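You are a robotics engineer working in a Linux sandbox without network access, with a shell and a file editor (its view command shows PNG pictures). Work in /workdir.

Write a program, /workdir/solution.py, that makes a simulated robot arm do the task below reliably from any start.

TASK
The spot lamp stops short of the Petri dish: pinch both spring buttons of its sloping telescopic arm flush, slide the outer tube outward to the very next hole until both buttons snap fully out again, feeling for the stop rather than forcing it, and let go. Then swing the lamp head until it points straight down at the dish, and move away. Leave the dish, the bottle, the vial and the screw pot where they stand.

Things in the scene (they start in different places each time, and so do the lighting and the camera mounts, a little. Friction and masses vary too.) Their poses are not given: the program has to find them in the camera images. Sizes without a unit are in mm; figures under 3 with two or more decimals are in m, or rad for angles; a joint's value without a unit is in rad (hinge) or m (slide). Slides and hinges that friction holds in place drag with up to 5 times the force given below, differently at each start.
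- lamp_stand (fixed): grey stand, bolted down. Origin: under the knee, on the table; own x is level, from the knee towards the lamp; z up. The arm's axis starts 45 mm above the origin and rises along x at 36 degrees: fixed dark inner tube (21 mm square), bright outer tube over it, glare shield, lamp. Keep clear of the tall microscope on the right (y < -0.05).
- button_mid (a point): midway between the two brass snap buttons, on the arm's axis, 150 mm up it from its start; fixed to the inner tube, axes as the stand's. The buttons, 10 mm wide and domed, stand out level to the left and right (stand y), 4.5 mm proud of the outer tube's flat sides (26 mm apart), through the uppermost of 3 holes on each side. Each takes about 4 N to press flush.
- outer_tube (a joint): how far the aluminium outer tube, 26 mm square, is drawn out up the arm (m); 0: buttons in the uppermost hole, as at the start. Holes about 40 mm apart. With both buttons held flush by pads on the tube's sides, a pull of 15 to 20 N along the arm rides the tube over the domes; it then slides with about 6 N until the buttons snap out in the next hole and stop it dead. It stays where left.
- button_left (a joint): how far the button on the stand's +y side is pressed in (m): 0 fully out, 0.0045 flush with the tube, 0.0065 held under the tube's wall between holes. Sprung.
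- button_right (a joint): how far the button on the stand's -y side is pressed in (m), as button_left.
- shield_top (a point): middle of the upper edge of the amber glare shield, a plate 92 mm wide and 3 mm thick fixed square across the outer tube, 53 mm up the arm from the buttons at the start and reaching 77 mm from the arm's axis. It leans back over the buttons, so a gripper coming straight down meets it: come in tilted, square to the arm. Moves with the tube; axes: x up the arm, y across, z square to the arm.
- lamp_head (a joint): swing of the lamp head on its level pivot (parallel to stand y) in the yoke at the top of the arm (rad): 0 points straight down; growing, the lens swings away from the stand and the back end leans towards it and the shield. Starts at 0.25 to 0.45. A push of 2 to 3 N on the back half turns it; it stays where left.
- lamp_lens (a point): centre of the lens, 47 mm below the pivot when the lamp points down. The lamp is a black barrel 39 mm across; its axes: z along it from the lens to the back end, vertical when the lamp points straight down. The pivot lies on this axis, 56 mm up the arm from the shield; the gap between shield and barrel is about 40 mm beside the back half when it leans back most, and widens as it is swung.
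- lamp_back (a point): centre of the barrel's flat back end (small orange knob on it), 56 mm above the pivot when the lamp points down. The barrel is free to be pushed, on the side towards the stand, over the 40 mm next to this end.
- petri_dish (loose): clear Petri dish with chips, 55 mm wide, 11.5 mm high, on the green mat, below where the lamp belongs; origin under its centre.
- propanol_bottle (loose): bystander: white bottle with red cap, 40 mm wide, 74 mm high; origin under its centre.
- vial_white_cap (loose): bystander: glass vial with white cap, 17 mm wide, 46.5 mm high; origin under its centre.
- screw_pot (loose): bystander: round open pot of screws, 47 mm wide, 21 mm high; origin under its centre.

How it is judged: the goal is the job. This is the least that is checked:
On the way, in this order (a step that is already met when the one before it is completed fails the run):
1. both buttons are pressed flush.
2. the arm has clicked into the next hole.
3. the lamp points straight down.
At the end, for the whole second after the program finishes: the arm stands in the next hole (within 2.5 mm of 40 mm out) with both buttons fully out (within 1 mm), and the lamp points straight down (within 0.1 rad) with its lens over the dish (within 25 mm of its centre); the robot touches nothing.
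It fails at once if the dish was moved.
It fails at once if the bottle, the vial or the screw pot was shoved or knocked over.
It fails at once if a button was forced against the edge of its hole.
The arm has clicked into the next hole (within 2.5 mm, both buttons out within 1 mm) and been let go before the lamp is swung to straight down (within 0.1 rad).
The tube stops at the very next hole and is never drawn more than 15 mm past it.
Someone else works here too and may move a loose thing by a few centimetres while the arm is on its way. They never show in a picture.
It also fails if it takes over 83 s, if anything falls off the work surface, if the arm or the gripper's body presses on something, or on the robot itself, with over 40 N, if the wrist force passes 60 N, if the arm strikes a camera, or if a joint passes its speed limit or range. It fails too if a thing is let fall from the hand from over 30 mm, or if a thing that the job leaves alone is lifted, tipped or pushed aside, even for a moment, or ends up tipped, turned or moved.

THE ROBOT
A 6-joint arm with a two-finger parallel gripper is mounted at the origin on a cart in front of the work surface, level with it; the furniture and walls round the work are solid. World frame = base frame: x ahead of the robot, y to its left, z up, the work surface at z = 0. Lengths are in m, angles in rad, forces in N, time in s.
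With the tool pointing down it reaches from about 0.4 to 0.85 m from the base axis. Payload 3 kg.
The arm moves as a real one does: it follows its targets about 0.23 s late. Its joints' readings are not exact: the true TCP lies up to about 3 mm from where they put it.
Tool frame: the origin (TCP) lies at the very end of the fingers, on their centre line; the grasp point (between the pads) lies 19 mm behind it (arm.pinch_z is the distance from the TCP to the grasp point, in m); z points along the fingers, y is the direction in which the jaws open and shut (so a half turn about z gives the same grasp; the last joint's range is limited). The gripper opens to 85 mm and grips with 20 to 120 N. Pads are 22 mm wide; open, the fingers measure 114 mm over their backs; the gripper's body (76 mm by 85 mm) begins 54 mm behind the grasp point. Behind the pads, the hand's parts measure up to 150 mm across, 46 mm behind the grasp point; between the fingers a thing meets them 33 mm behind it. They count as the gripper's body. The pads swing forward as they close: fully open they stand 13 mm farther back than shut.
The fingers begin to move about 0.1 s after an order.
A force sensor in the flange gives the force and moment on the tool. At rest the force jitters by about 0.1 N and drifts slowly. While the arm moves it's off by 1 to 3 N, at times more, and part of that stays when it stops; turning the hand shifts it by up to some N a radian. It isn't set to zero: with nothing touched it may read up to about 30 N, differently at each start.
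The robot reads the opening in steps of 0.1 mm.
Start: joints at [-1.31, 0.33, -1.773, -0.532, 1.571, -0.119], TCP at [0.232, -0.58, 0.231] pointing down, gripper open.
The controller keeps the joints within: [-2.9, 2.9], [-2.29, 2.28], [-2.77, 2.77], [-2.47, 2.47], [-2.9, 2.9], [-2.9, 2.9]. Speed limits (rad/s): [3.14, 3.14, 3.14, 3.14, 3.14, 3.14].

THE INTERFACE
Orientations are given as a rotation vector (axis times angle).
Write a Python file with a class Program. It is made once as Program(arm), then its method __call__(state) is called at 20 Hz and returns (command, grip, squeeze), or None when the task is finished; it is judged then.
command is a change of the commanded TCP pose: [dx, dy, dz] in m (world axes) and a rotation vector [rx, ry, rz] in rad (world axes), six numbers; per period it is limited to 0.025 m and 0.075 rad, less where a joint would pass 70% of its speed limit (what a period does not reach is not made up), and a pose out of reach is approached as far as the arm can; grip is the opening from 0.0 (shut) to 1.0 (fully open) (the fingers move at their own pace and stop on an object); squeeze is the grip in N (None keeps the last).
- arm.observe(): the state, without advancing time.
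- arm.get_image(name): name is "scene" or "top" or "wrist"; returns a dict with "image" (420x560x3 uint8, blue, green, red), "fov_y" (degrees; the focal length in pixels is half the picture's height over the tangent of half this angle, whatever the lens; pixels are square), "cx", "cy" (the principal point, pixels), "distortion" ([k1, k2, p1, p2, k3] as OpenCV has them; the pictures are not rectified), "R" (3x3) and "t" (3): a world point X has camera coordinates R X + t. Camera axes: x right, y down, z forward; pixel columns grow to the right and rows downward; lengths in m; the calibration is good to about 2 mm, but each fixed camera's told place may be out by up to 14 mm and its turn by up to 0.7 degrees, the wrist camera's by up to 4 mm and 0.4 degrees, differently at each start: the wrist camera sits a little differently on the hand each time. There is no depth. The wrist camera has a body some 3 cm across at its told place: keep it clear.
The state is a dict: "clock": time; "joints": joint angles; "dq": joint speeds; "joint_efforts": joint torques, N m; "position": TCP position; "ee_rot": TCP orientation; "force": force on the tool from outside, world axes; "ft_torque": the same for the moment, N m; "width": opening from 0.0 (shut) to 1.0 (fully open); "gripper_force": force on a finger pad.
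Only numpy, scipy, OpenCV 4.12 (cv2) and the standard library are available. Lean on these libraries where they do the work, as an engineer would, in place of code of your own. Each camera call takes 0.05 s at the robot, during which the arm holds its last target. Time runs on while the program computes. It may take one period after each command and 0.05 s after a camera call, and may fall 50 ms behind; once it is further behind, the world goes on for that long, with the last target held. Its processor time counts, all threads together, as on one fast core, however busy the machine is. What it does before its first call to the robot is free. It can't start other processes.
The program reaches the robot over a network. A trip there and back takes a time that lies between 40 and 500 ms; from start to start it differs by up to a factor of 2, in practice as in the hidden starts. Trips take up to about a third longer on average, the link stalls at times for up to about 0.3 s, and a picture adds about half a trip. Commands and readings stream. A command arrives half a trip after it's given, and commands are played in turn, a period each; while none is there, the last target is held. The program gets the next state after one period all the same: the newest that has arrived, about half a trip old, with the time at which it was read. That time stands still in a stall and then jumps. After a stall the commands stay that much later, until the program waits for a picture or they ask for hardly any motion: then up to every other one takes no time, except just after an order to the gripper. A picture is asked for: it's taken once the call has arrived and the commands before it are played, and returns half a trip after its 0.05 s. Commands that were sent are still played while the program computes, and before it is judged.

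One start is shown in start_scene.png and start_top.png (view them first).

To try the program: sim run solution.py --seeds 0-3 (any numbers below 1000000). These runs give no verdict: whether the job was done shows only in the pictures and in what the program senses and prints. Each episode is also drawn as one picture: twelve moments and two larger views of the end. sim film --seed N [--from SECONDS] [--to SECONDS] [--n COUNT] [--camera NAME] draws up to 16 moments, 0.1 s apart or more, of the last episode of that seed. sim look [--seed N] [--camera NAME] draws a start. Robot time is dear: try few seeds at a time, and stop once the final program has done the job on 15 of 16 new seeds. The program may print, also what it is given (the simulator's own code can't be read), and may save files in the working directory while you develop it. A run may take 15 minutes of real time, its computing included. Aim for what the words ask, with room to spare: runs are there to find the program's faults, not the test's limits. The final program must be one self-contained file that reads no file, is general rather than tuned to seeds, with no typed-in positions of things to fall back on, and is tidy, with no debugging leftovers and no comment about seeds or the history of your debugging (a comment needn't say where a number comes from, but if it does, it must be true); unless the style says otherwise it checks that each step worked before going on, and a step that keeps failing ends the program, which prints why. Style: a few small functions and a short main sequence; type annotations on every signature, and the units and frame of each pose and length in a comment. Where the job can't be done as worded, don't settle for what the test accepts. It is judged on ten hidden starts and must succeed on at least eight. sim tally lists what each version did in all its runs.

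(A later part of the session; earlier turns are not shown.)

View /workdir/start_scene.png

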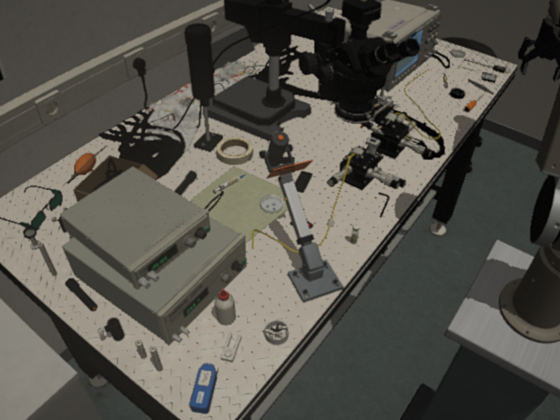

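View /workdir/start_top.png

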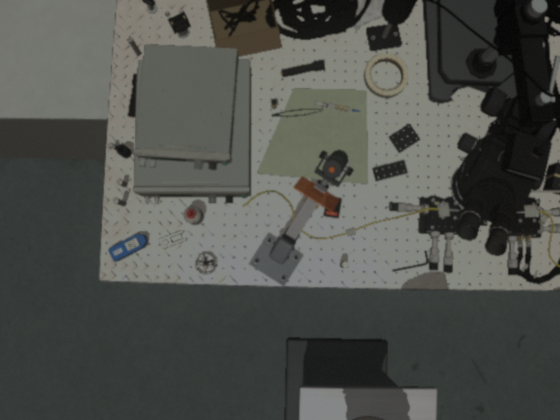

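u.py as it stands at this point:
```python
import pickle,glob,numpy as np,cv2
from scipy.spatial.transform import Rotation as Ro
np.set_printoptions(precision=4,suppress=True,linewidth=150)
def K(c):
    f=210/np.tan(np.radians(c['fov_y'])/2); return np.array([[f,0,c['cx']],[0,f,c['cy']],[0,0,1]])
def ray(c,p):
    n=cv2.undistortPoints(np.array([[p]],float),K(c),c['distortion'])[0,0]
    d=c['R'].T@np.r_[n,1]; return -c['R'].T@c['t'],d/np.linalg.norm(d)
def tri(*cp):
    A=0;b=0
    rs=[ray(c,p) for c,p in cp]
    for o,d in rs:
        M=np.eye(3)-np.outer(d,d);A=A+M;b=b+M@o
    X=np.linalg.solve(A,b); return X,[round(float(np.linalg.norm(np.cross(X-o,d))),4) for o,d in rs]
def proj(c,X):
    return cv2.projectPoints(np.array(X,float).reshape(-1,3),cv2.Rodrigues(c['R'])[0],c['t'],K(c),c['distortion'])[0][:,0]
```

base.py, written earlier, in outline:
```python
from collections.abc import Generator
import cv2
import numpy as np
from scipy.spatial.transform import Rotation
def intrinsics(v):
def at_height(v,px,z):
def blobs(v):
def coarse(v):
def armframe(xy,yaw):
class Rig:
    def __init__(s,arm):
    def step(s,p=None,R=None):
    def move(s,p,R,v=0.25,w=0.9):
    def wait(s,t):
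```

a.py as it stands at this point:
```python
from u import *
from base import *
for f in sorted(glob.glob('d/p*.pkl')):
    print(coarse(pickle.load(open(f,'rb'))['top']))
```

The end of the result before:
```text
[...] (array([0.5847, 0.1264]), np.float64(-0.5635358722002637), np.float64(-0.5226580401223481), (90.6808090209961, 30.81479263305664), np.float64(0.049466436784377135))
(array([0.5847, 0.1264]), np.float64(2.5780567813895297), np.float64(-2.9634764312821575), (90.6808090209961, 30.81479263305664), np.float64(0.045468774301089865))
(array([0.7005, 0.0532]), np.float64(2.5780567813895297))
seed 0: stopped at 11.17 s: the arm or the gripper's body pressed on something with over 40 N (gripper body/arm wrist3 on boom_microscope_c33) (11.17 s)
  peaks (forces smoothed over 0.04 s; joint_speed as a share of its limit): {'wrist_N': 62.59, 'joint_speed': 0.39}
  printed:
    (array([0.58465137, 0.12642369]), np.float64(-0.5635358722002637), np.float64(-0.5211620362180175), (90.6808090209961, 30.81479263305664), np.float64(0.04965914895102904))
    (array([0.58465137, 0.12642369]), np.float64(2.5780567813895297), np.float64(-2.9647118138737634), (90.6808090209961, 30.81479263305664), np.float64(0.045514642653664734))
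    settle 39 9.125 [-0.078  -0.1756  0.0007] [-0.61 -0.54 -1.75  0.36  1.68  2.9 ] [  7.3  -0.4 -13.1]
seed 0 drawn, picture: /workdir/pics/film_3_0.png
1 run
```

```bash
cd /workdir; cat > p0.py <<'E'
import pickle, time
class Program:
    def __init__(s, arm): s.arm=arm
    def __call__(s, st):
        o={c:s.arm.get_image(c) for c in ('scene','top')}
        o['st']=st
        pickle.dump(o,open(f'/workdir/d/p{time.time_ns()}.pkl','wb'))
E
for s in $(seq 4 27); do sim look --seed $s --camera top; done >/dev/null; python3 -c "
import cv2,numpy as np
im=[cv2.imread(f'pics/look_{i}.png')[100:300,210:410] for i in range(13,37)]
cv2.imwrite('m.png',cv2.resize(np.vstack([np.hstack(im[6*k:6*k+6]) for k in range(4)]),None,fx=1.5,fy=1.5))
for i in (2,5,8,11):
    h=cv2.cvtColor(cv2.imread(f'pics/look_{i}.png'),cv2.COLOR_BGR2HSV)
    m=cv2.inRange(h,(0,120,40),(20,255,255)); n,l,st,c=cv2.connectedComponentsWithStats(m)
    for k in range(1,n):
        if st[k,4]>8: print(i,c[k].round(),st[k,4],np.percentile(h[l==k],[10,50,90],axis=0).T.astype(int).tolist())
"; ls pics
```

View /workdir/m.png

```text
2 [356. 162.] 40 [[9, 10, 11], [126, 180, 193], [75, 114, 138]]
2 [340. 187.] 619 [[11, 11, 12], [156, 191, 208], [81, 90, 102]]
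2 [347. 207.] 65 [[5, 6, 7], [158, 171, 186], [46, 82, 119]]
2 [232. 213.] 57 [[1, 1, 2], [132, 166, 183], [77, 95, 107]]
5 [293. 135.] 38 [[10, 10, 11], [141, 180, 193], [87, 116, 138]]
5 [283. 169.] 660 [[11, 11, 12], [153, 189, 199], [100, 104, 115]]
5 [336. 193.] 70 [[5, 6, 7], [152, 177, 188], [59, 96, 128]]
5 [203. 204.] 59 [[1, 2, 4], [130, 166, 182], [80, 96, 102]]
8 [344. 153.] 39 [[9, 11, 11], [135, 183, 192], [85, 117, 148]]
8 [330. 182.] 651 [[9, 11, 12], [155, 184, 210], [72, 85, 98]]
8 [223. 213.] 53 [[1, 1, 3], [135, 170, 181], [61, 94, 116]]
11 [340. 148.] 38 [[8, 10, 10], [135, 177, 187], [80, 117, 147]]
11 [330. 182.] 706 [[8, 11, 11], [158, 193, 207], [78, 87, 102]]
11 [213. 216.] 55 [[0, 1, 2], [127, 166, 172], [82, 97, 104]]
film_3_0.png
look_1.png
look_10.png
look_11.png
look_12.png
look_13.png
look_14.png
look_15.png
look_16.png
look_17.png
look_18.png
look_19.png
look_2.png
look_20.png
look_21.png
look_22.png
look_23.png
look_24.png
look_25.png
look_26.png
look_27.png
look_28.png
look_29.png
look_3.png
look_30.png
look_31.png
look_32.png
look_33.png
look_34.png
look_35.png
look_36.png
look_4.png
look_5.png
look_6.png
look_7.png
look_8.png
look_9.png
```

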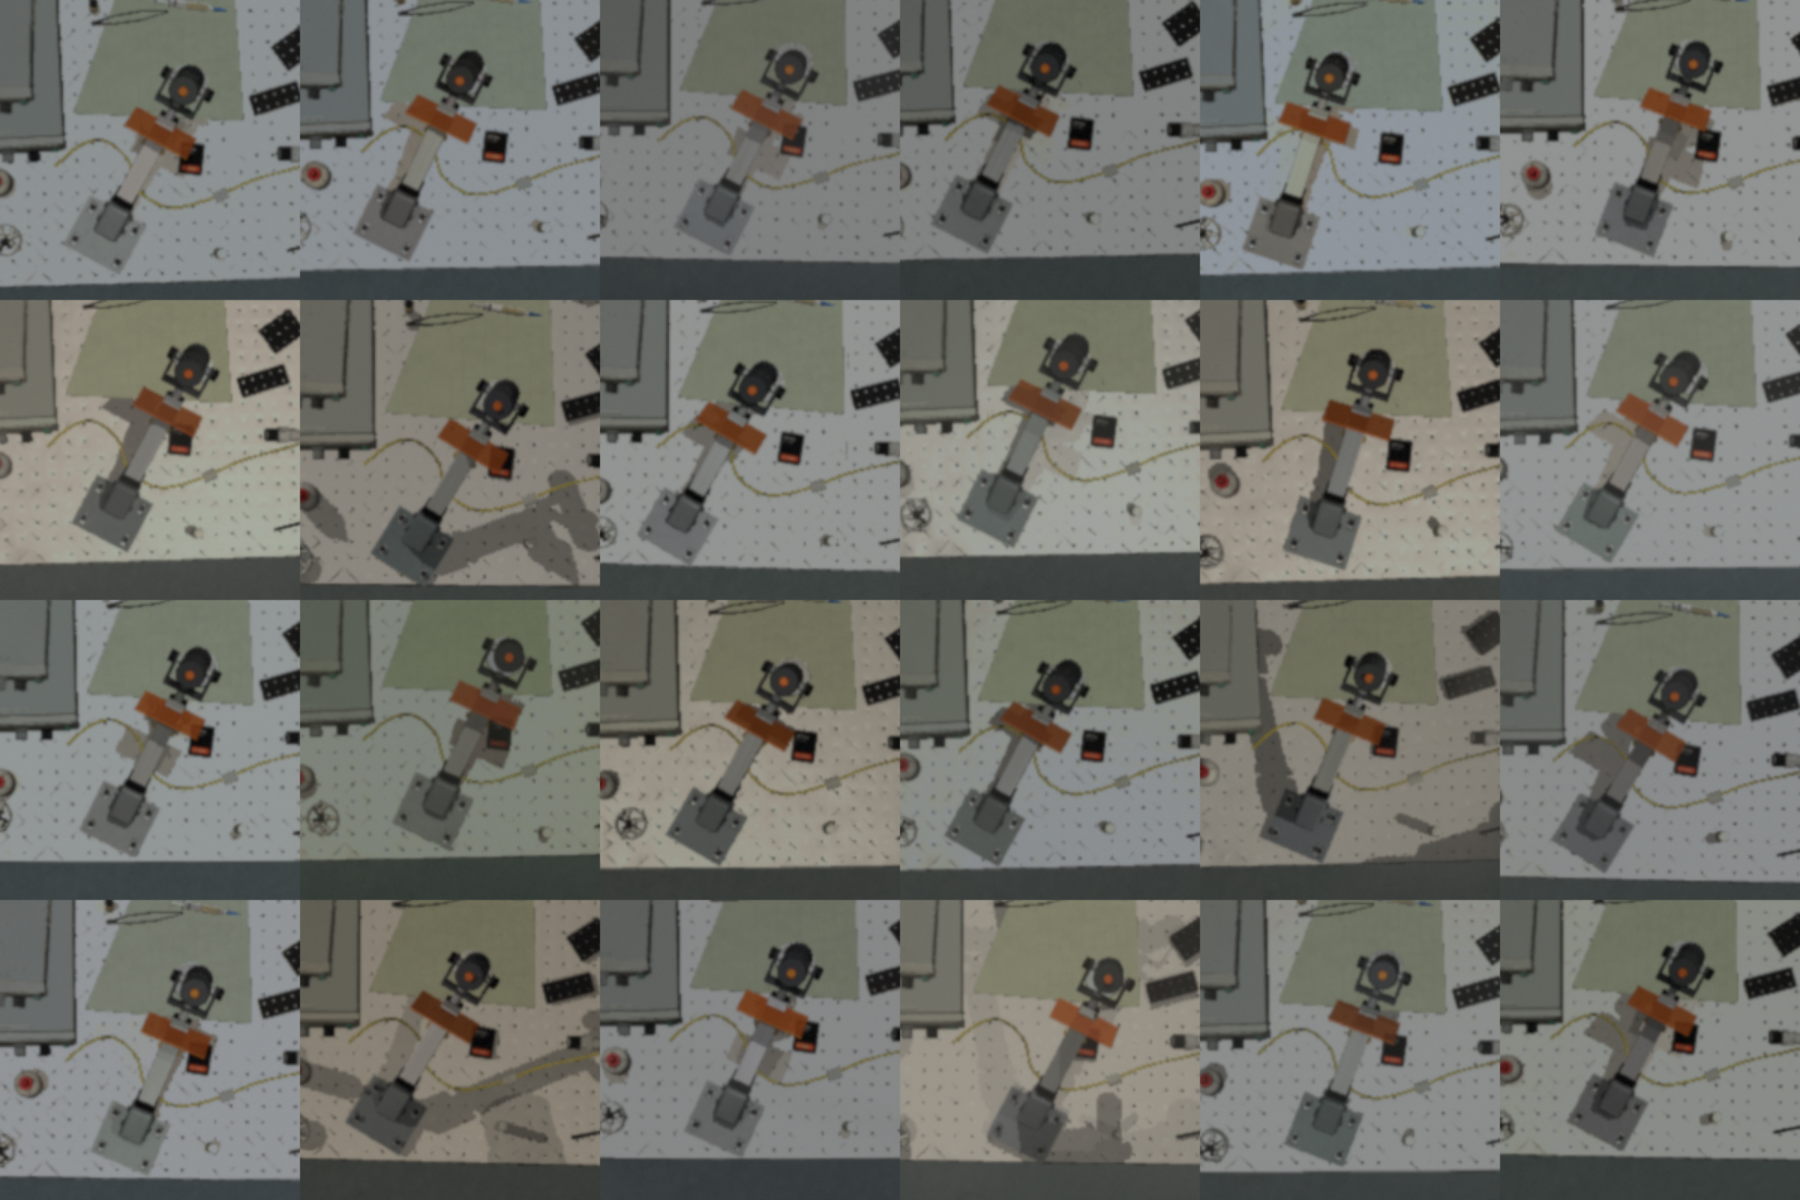

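```bash
cd /workdir; cat >> base.py <<'E'
def orange(image):
    rgb=image.astype('f4'); rgb*=128/np.median(rgb.reshape(-1,3),axis=0).mean()
    b,g,r=np.moveaxis(image.astype('f4'),2,0)
    return (r-g)/(r+g+20), (g-b)/(r-b+1e-3)
def blobs(v):
    o,h=orange(v['image'])
    m=((o>0.13)&(h>0.1)&(h<0.6)).astype('u1')
    m=cv2.morphologyEx(m,cv2.MORPH_OPEN,np.ones((3,3),'u1'))
    n,l=cv2.connectedComponents(m)
    return [np.argwhere(l==i)[:,::-1] for i in range(1,n)]
def coarse(v):
    bs=blobs(v); out=[]
    for b in bs:
        P=at_height(v,b,0.185)[:,:2]; c=P.mean(0)
        w,V=np.linalg.eigh(np.cov(P.T)); size=np.sqrt(12*w)
        if not(0.075<size[1]<0.115 and 0.02<size[0]<0.05): continue
        for k in bs:
            Q=at_height(v,k,0.254)[:,:2]; ks=4*np.sqrt(np.linalg.eigvalsh(np.cov(Q.T)))
            d=Q.mean(0)-c
            if not(0.035<np.linalg.norm(d)<0.08 and ks[1]<0.02): continue
            out.append((abs(d@V[:,1])+ks[1]-ks[0],c,np.arctan2(d[1],d[0]),np.arctan(V[1,0]/V[0,0]),size,ks,np.linalg.norm(d)))
    out.sort(key=lambda t:t[0])
    print(len(out),*[np.round(x,3) for x in out[0]])
    c,yaw=out[0][1:3]
    return c-0.135*np.array([np.cos(yaw),np.sin(yaw)]),yaw
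E
cat > a.py <<'E'
from u import *
from base import *
for f in sorted(glob.glob('d/p*.pkl')):
    v=pickle.load(open(f,'rb'))['top'];print(coarse(v))
for i in [2,5,8,11]+list(range(13,37)):
    v['image']=cv2.imread(f'pics/look_{i}.png'); coarse(v)
E
python3 a.py
```

```text
1 0.003 [0.58  0.231] -0.334 -0.304 [0.03  0.093] [0.014 0.014] 0.06
(array([0.4524, 0.2757]), np.float64(-0.3340207850457269))
1 0.017 [0.58  0.124] -0.44 -0.699 [0.038 0.097] [0.013 0.016] 0.052
(array([0.4582, 0.1815]), np.float64(-0.4400002495830707))
1 0.016 [0.58  0.124] -0.445 -0.705 [0.038 0.097] [0.014 0.016] 0.053
1 0.003 [0.622 0.24 ] -0.325 -0.291 [0.031 0.094] [0.014 0.015] 0.059
1 0.011 [0.595 0.145] -0.404 -0.605 [0.033 0.096] [0.014 0.015] 0.053
1 0.015 [0.595 0.146] -0.276 -0.52 [0.035 0.1  ] [0.014 0.014] 0.06
1 0.003 [0.581 0.171] -0.464 -0.52 [0.029 0.097] [0.013 0.013] 0.054
1 0.004 [0.601 0.199] -0.488 -0.45 [0.028 0.092] [0.014 0.015] 0.047
1 0.002 [0.606 0.164] -0.46 -0.492 [0.028 0.094] [0.012 0.012] 0.056
1 0.004 [0.612 0.223] -0.532 -0.475 [0.03  0.093] [0.014 0.015] 0.055
1 0.002 [0.595 0.234] -0.343 -0.324 [0.028 0.094] [0.013 0.014] 0.054
1 0.005 [0.613 0.151] -0.331 -0.385 [0.027 0.094] [0.013 0.015] 0.053
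1 0.001 [0.61  0.164] -0.508 -0.499 [0.028 0.092] [0.014 0.015] 0.048
1 0.01 [0.561 0.152] -0.422 -0.578 [0.03  0.104] [0.014 0.015] 0.054
1 0.002 [0.589 0.213] -0.568 -0.534 [0.029 0.091] [0.014 0.015] 0.049
1 0.002 [0.62  0.194] -0.483 -0.449 [0.03  0.094] [0.013 0.013] 0.047
1 0.001 [0.599 0.176] -0.298 -0.3 [0.028 0.095] [0.014 0.015] 0.054
1 0.001 [0.6   0.184] -0.534 -0.524 [0.028 0.093] [0.013 0.014] 0.048
1 0.003 [0.605 0.159] -0.423 -0.481 [0.028 0.093] [0.015 0.015] 0.049
1 0.003 [0.619 0.138] -0.421 -0.457 [0.029 0.094] [0.013 0.014] 0.059
1 0.001 [0.592 0.173] -0.488 -0.504 [0.029 0.092] [0.015 0.015] 0.057
1 0.002 [0.59  0.207] -0.546 -0.503 [0.029 0.091] [0.014 0.014] 0.049
1 0.013 [0.593 0.181] -0.286 -0.508 [0.031 0.11 ] [0.014 0.015] 0.056
1 0.002 [0.579 0.185] -0.552 -0.545 [0.028 0.093] [0.013 0.015] 0.051
1 0.007 [0.578 0.15 ] -0.342 -0.432 [0.029 0.095] [0.012 0.015] 0.052
1 0.002 [0.603 0.193] -0.557 -0.546 [0.027 0.095] [0.014 0.015] 0.053
1 0.015 [0.602 0.151] -0.274 -0.561 [0.033 0.109] [0.013 0.014] 0.052
1 0.002 [0.595 0.14 ] -0.47 -0.487 [0.028 0.092] [0.012 0.013] 0.056
1 0.003 [0.596 0.166] -0.335 -0.378 [0.027 0.093] [0.012 0.013] 0.058
1 0.004 [0.61 0.17] -0.463 -0.514 [0.029 0.094] [0.014 0.015] 0.048
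```

```bash
cd /workdir; sed -n '/^import pickle,time/,$p' probe.py > pq.py; python3 - <<'E'
s=open('pq.py').read()
s=s.replace("        s.r.st=st\n","        s.r.st=st\n        if not hasattr(s,'f0'): s.f0=st['force']\n        if np.linalg.norm(st['force']-s.f0)>20: print('guard',st); return None\n")
open('pq.py','w').write(s)
E
cat base.py pq.py > probe.py; sim run probe.py --seeds 1
```

```text
seed 1: ran (21.82 s)
  peaks (forces smoothed over 0.04 s; joint_speed as a share of its limit): {'wrist_N': 1.07, 'joint_speed': 0.54}
  printed:
    1 0.002 [0.58  0.231] -0.334 -0.306 [0.03  0.093] [0.014 0.014] 0.06
    settle 39 5.4917 [ 0.0001 -0.0001  0.0006] [-0.03 -0.35 -1.66  0.26  1.57  0.31] [ 2.  -5.1 -3.7]
    settle 39 9.6917 [ 0.0002 -0.0002  0.0008] [ 0.5   0.28 -2.27 -1.44  1.12  0.73] [ 0.1 -4.1 -1.1]
    settle 39 12.3917 [ 0.0001 -0.0002  0.0006] [ 0.52  0.46 -2.33 -1.66  1.11  0.74] [ 1.1 -4.7 -1.8]
    settle 39 15.275 [ 0.0001 -0.0002  0.0006] [ 0.66  0.96 -2.33 -2.35  0.83  0.75] [-1.  -3.3 -1.7]
    settle 39 18.2 [ 0.0001 -0.0003  0.0006] [ 0.5   0.66 -2.3  -1.85  1.12  0.72] [ 0.2 -3.4 -1.8]
seed 1 drawn, picture: /workdir/pics/film_4_1.png
1 run
```

```bash
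cd /workdir; cat > a.py <<'E'
from u import *
o=pickle.load(open(sorted(glob.glob('d/q*.pkl'))[-1],'rb'))
im=[cv2.resize(o[f'w{i}']['image'],None,fx=1.6,fy=1.6,interpolation=cv2.INTER_CUBIC) for i in range(6)]
cv2.imwrite('m.png',np.vstack([np.hstack(im[2*k:2*k+2]) for k in range(3)]))
for l in o['log'][60:130:3]: print(l['clock'],(l['position']-l['cp'])*1000,np.abs(l['dq']).max().round(3),l['force'])
E
python3 a.py
```

View /workdir/m.png

View /workdir/pics/film_4_1.png

```text
3.575 [-22.5285 -61.6747   0.8446] 0.719 [ 2.7746 -4.6251 -3.6977]
3.725 [-12.4051 -28.5603   0.8685] 0.448 [ 3.4518 -3.877  -4.1763]
3.8583 [ -7.0105 -11.082    0.9153] 0.22 [ 2.1882 -4.7056 -3.2891]
4.0167 [-2.7507 -2.998   0.881 ] 0.063 [ 2.0215 -4.5765 -3.5435]
4.175 [-1.0353 -0.8331  0.6108] 0.018 [ 2.5099 -4.9145 -3.4071]
4.325 [-0.3963 -0.3208  0.5264] 0.007 [ 1.9084 -4.8991 -3.5702]
4.4667 [-0.1368 -0.1857  0.5238] 0.005 [ 1.714  -4.954  -3.9605]
4.625 [-0.0154 -0.1426  0.5377] 0.002 [ 1.8466 -5.2716 -3.7991]
4.775 [ 0.0323 -0.124   0.5478] 0.001 [ 1.681  -4.8792 -3.5155]
4.9167 [ 0.0526 -0.1156  0.5487] 0.002 [ 1.9906 -5.0996 -3.8435]
5.075 [ 0.0665 -0.1157  0.5703] 0.002 [ 1.7721 -5.06   -3.6012]
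5.225 [ 0.0722 -0.1156  0.5656] 0.002 [ 1.7472 -5.1999 -3.4895]
5.375 [ 0.0737 -0.1119  0.5678] 0.003 [ 1.7439 -5.1885 -3.7349]
5.4917 [-0.116  -0.4807  0.9271] 0.001 [ 2.005  -5.1151 -3.6991]
6.025 [-2.9191 -6.0008  6.3571] 0.03 [ 2.0201 -5.2341 -3.747 ]
6.1917 [ -8.8932 -17.7054  17.9222] 0.002 [ 2.5391 -5.0788 -3.4503]
6.3333 [-15.5595 -33.1967  36.9302] 0.178 [ 1.4411 -4.7284 -2.3219]
6.4833 [-23.3088 -49.5459  50.1844] 0.362 [ 3.3111 -5.7015 -3.947 ]
6.6333 [-30.3844 -64.0413  64.2701] 0.683 [ 2.9829 -5.1029 -2.5461]
6.7917 [-34.5556 -73.235   73.4965] 0.998 [ 2.2401 -5.2421 -3.9327]
6.9417 [-37.1261 -78.0849  81.4992] 1.245 [ 1.4419 -4.3348 -1.4232]
7.0917 [-36.0121 -77.4438  81.1337] 1.418 [ 1.5171 -4.2871 -1.9733]
7.225 [-33.7531 -74.1087  77.9906] 1.498 [ 1.3199 -5.6326 -3.1924]
7.3917 [-26.5839 -60.3412  64.6549] 1.456 [ 0.7117 -5.064  -2.362 ]
```

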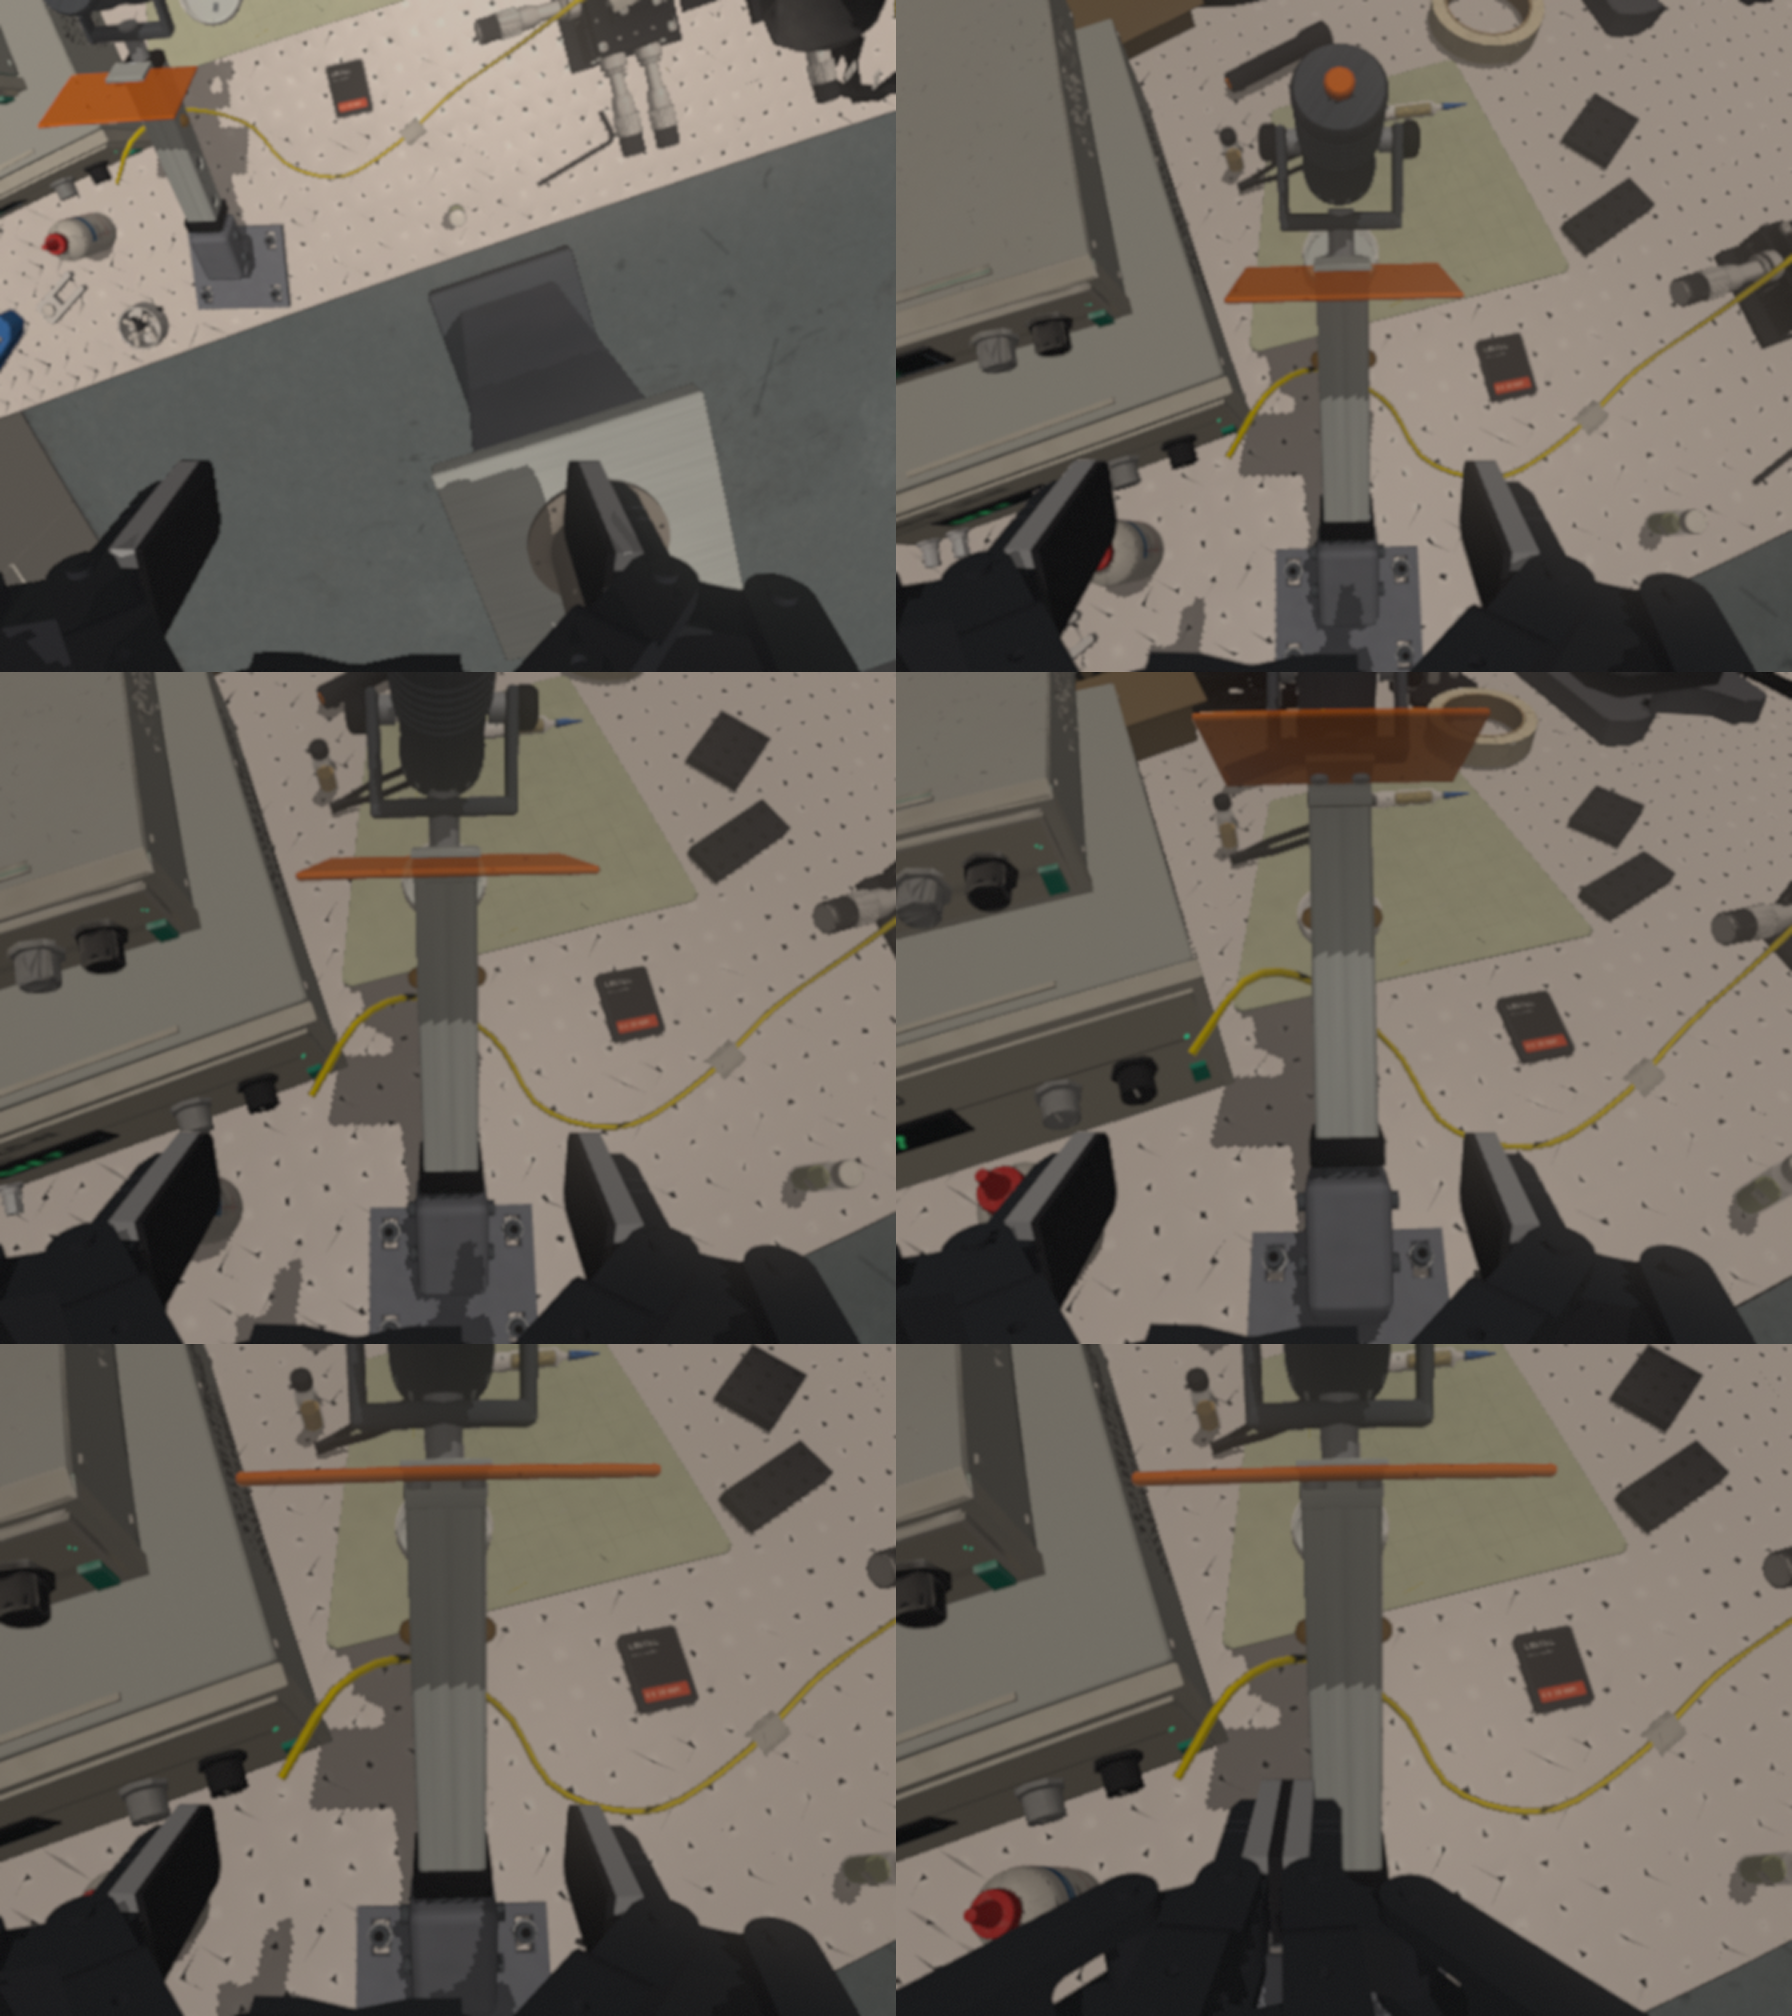

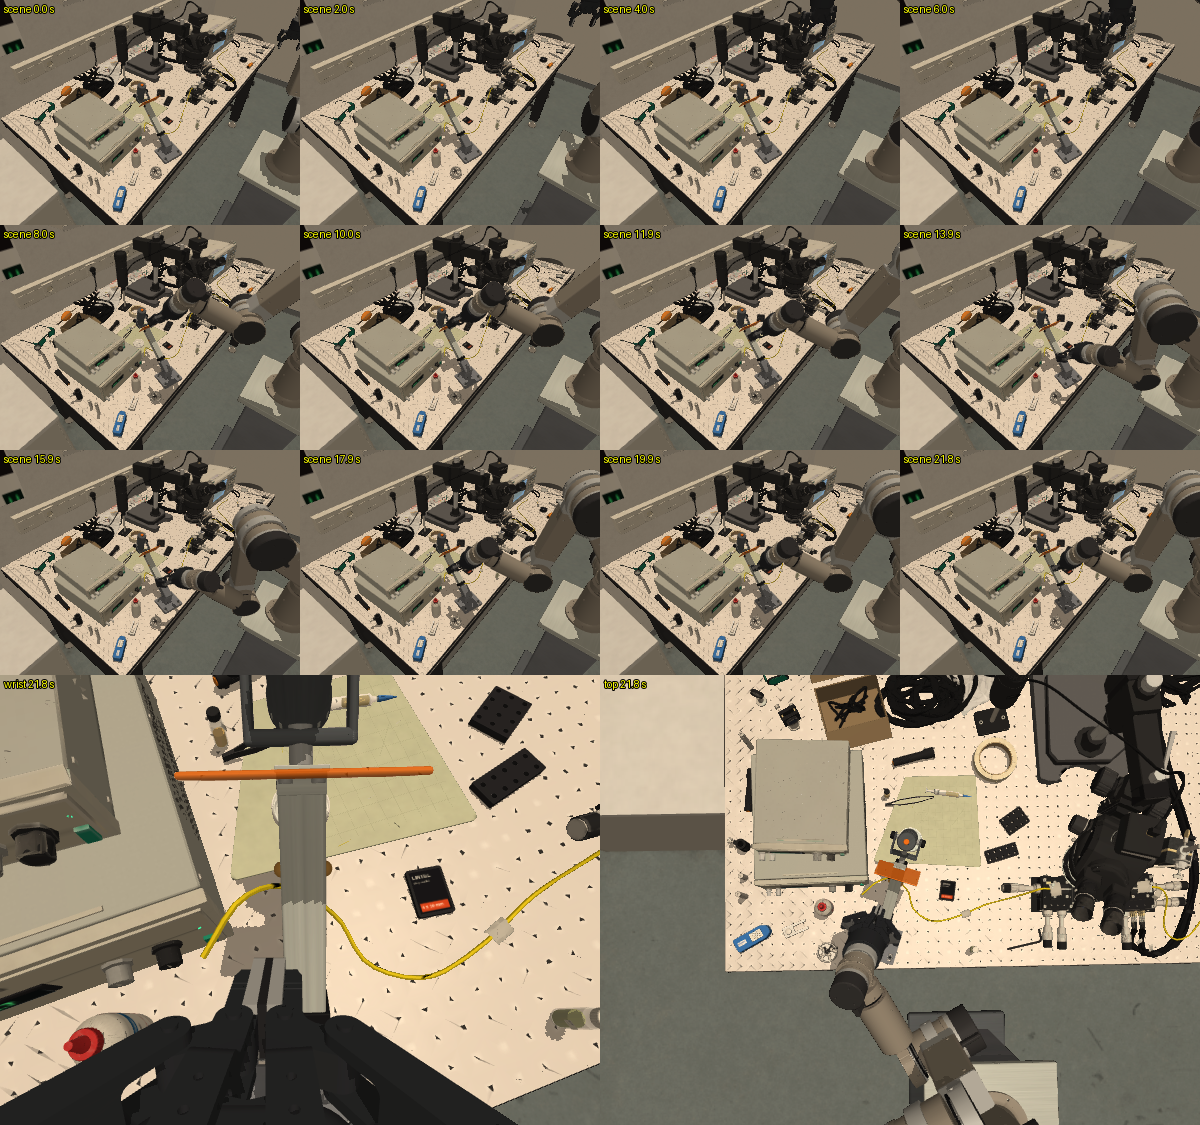

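```bash
cd /workdir; for s in $(seq 4 19); do sim look --seed $s --camera wrist; done | tail -1; cat >> base.py <<'E'
from scipy.optimize import least_squares
from scipy.ndimage import map_coordinates
def project(v,X):
    return cv2.projectPoints(np.asarray(X,float).reshape(-1,3),cv2.Rodrigues(v['R'])[0],v['t'],intrinsics(v),v['distortion'])[0][:,0]
def camera_shift(v,p,R,verbose=False):
    grey=cv2.GaussianBlur(v['image'].mean(2),(0,0),0.8)
    segs=[]
    for y in (-0.0425,0.0425):
        segs+=[((0.008,y,-0.013),(-0.008,y,-0.013)),((-0.011,y,-0.018),(-0.011,y,-0.040))]
    X=[p+R.apply(np.linspace(a,b,15)) for a,b in segs]
    mid=project(v,p)[0]; ns=[];found=[]
    d=np.arange(-18,18.01,0.25)
    for x in X:
        px=project(v,x); t=px[-1]-px[0]; n=np.array([t[1],-t[0]])/np.linalg.norm(t); n*=np.sign(n[0]*(mid[0]-px[0,0]))
        q=px[:,None]+d[:,None]*n
        prof=map_coordinates(grey,[q[...,1],q[...,0]],order=1).mean(0)
        k=np.argmax(np.gradient(prof)); ns.append(n); found.append(px.mean(0)@n+d[k])
        if verbose: print(d[k],end=' ')
    r=least_squares(lambda s:np.r_[[project(dict(v,t=v['t']+s),x).mean(0)@n-f for x,n,f in zip(X,ns,found)],s/0.004],np.zeros(3),x_scale=1e-3)
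    if verbose: print(r.x*1000,r.fun[:4])
    return r.x,X
E
cat > a.py <<'E'
from u import *
from base import *
o=pickle.load(open(sorted(glob.glob('d/p*.pkl'))[0],'rb'))
v=o['wrist'];st=o['st']; ims=[];S=[]
for i in [3,6,9,12]+list(range(37,53)):
    v['image']=cv2.imread(f'pics/look_{i}.png'); s,X=camera_shift(v,st['position'],Ro.from_rotvec(st['ee_rot']),True);S.append(s)
    im=cv2.resize((255*(v['image']/255)**.6).astype('u1'),None,fx=3,fy=3,interpolation=cv2.INTER_CUBIC)
    for q in project(dict(v,t=v['t']+s),np.vstack(X)): cv2.circle(im,tuple(np.round(q*3+1).astype(int)),1,(0,0,255),-1)
    ims.append(np.hstack([im[800:1150,200:500],im[800:1150,1020:1320]]))
print(np.mean(S,0),np.std(S,0))
cv2.imwrite('m.png',np.vstack([np.hstack(ims[3*k:3*k+3]) for k in range(4)]))
E
python3 a.py
```

View /workdir/m.png

```text
picture: /workdir/pics/look_52.png
3.25 8.25 -8.0 -5.75 [ 2.5396  2.139  -2.1586] [ 0.253  -0.2208 -0.1568  0.2468]
-5.75 -2.0 2.5 4.0 [-1.3688  1.352  -1.7139] [ 0.2881 -0.2236 -0.2725  0.2957]
3.5 6.75 -5.25 -2.75 [ 1.7701  2.0554 -0.2772] [-0.0869  0.0539  0.2338 -0.2154]
0.0 1.75 -5.25 -4.75 [ 1.3306 -0.0943 -3.2032] [ 0.2043 -0.078  -0.0448  0.194 ]
4.5 1.75 -2.5 -5.0 [ 1.3989 -1.5247  0.746 ] [ 0.0967 -0.1286 -0.2877  0.2846]
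5.5 0.25 -5.75 -8.75 [ 2.1862 -3.2316 -1.0782] [-0.1254  0.1994  0.1999 -0.0766]
1.5 5.0 -9.0 -7.75 [ 2.4808  0.5272 -4.3108] [ 0.2996 -0.1507 -0.0901  0.2872]
-2.0 -0.25 -2.0 -1.5 [ 0.2533  0.0913 -2.4531] [ 0.2053 -0.1031 -0.1066  0.2064]
-2.5 -0.5 -1.25 0.5 [-0.1343  0.6328 -2.0542] [-0.0318  0.1189  0.268  -0.1832]
4.75 5.75 -8.75 -8.0 [ 2.8131  0.0391 -2.2739] [-0.0051  0.0793  0.221  -0.079 ]
-2.75 -0.5 3.5 4.25 [-1.1992  1.3515  0.7777] [ 0.1615 -0.2117 -0.3026  0.2219]
5.5 8.5 -6.25 -4.0 [2.3431 2.1362 0.3851] [-0.0953  0.0237  0.1843 -0.1893]
-2.0 -0.75 -4.75 -4.75 [ 0.9233 -0.829  -4.3656] [ 0.2725 -0.0844 -0.0785  0.274 ]
5.0 6.75 -10.25 -9.0 [ 3.1964  0.2936 -2.9218] [ 0.0038  0.0908  0.2723 -0.1006]
3.0 6.5 -6.75 -4.75 [ 2.1196  1.5736 -1.6933] [ 0.0863 -0.0559  0.0638  0.0185]
-10.0 -7.5 3.75 4.5 [-2.2873 -0.1929 -4.0665] [ 0.3421 -0.1457 -0.1983  0.3228]
-2.0 2.75 -3.75 -0.5 [ 0.5747  1.9666 -2.8116] [ 0.0503  0.0412  0.2412 -0.1344]
-2.5 -3.5 -4.0 -4.25 [ 0.5271 -1.8799 -4.4765] [ 0.0083  0.2096  0.3366 -0.114 ]
0.25 5.75 -7.25 -3.75 [ 1.7755  2.1973 -3.4385] [ 0.0987  0.0028  0.2219 -0.0773]
-3.25 -2.0 1.0 2.25 [-0.7927  0.4111 -1.2556] [-0.0429  0.1036  0.2043 -0.1618]
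[ 0.001   0.0005 -0.0021] [0.0015 0.0015 0.0016]
```

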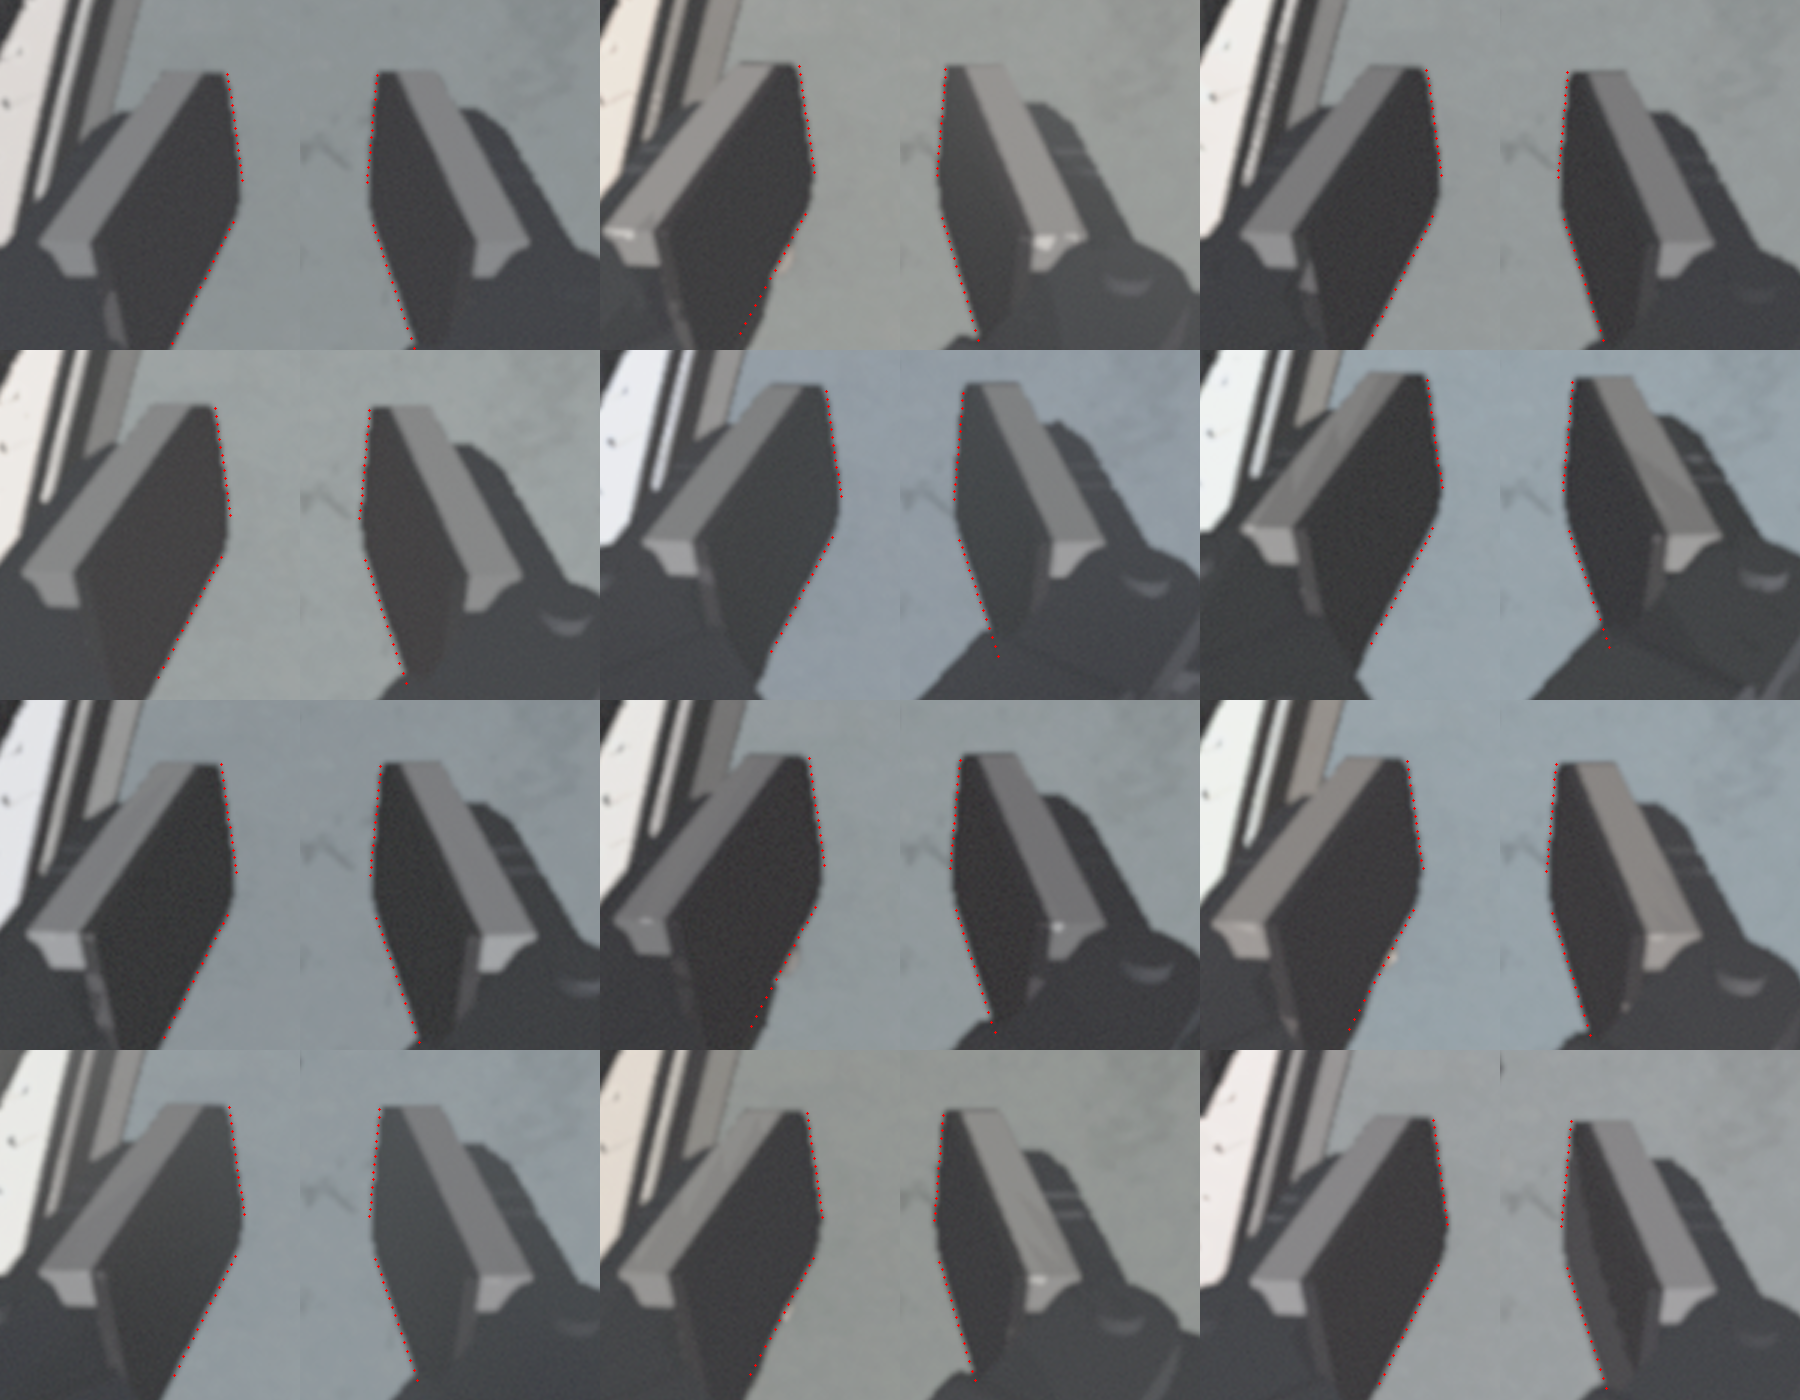

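```bash
cd /workdir; sed -i 's/(-0.0425,0.0425)/(-0.0431,0.0431)/; s/-0.040))\]/-0.034))]/' base.py; cat > a.py <<'E'
from u import *
from base import *
o=pickle.load(open(sorted(glob.glob('d/p*.pkl'))[0],'rb'))
s,_=camera_shift(o['wrist'],o['st']['position'],Ro.from_rotvec(o['st']['ee_rot']),True)
o=pickle.load(open(sorted(glob.glob('d/q*.pkl'))[-1],'rb'))
V=[dict(o[f'w{i}'],t=o[f'w{i}']['t']+s) for i in range(5)]
E=[];ims=[]
for v in V:
    b=max(blobs(v),key=len); a=b[b[:,0]<=b[:,0].min()+1].mean(0)-[1,0]; c=b[b[:,0]>=b[:,0].max()-1].mean(0)+[1,0]; E.append((a,c)); print(a,c)
    ims.append(np.hstack([cv2.resize(cv2.getRectSubPix(v['image'],(30,30),tuple(q)),None,fx=10,fy=10,interpolation=0) for q in (a,c)]))
L=tri(*[(V[i],E[i][0]) for i in (1,2,3,4)]);R=tri(*[(V[i],E[i][1]) for i in (1,2,3,4)])
print(L,R,np.linalg.norm(L[0]-R[0]))
d=L[0]-R[0]; yaw=np.arctan2(-d[0],d[1]); A=Ro.from_euler('ZY',[yaw,-SLOPE]); S=(L[0]+R[0])/2; print(yaw,S,0.045+.203*np.sin(SLOPE)+.077*np.cos(SLOPE))
for P in ([(1316,359),(415,976),(1306,917),(405,1631)],[(1372,359),(481,974),(1377,916),(490,1630)]):
    X=tri(*[(V[i+1],np.array([p[0]%896,p[1]%672])/1.6-.2) for i,p in enumerate(P)]); print(X,A.inv().apply(X[0]-S))
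for P in ([(1268,140),(355,708)],[(1411,138),(530,707)]):
    X=tri(*[(V[i+1],np.array([p[0]%896,p[1]%672])/1.6-.2) for i,p in enumerate(P)]); print(X,A.inv().apply(X[0]-S))
cv2.imwrite('m.png',np.vstack(ims))
E
python3 a.py
```

View /workdir/m.png

```text
-4.25 -0.75 4.0 5.5 [-1.5607  1.9201  0.3291] [ 0.1714 -0.2099 -0.2562  0.1875]
[23.5556 77.2222] [122.4167  43.5833]
[205.5556 186.2222] [353.4444 183.2222]
[184.625 127.   ] [373.4444 122.7778]
[183.625  27.   ] [371.4  24.5]
[146.5833  83.    ] [412.4  77.5]
(array([0.5898, 0.2614, 0.2248]), [0.0011, 0.0003, 0.0011, 0.0003]) (array([0.5617, 0.174 , 0.2251]), [0.0001, 0.0001, 0.0001, 0.0001]) 0.09171154084128062
-0.3105720003419395 [0.5758 0.2177 0.2249] 0.22661471478224302
(array([0.5817, 0.2306, 0.1326]), [0.0009, 0.0007, 0.001, 0.0005]) [-0.0529  0.014  -0.0757]
(array([0.5722, 0.2023, 0.133 ]), [0.0008, 0.0007, 0.0006, 0.0001]) [-0.053  -0.0158 -0.0752]
(array([0.672 , 0.2216, 0.199 ]), [0.0006, 0.0006]) [ 0.0579  0.0331 -0.0742]
(array([0.6525, 0.1555, 0.1962]), [0.0002, 0.0002]) [ 0.0576 -0.0358 -0.0773]
```

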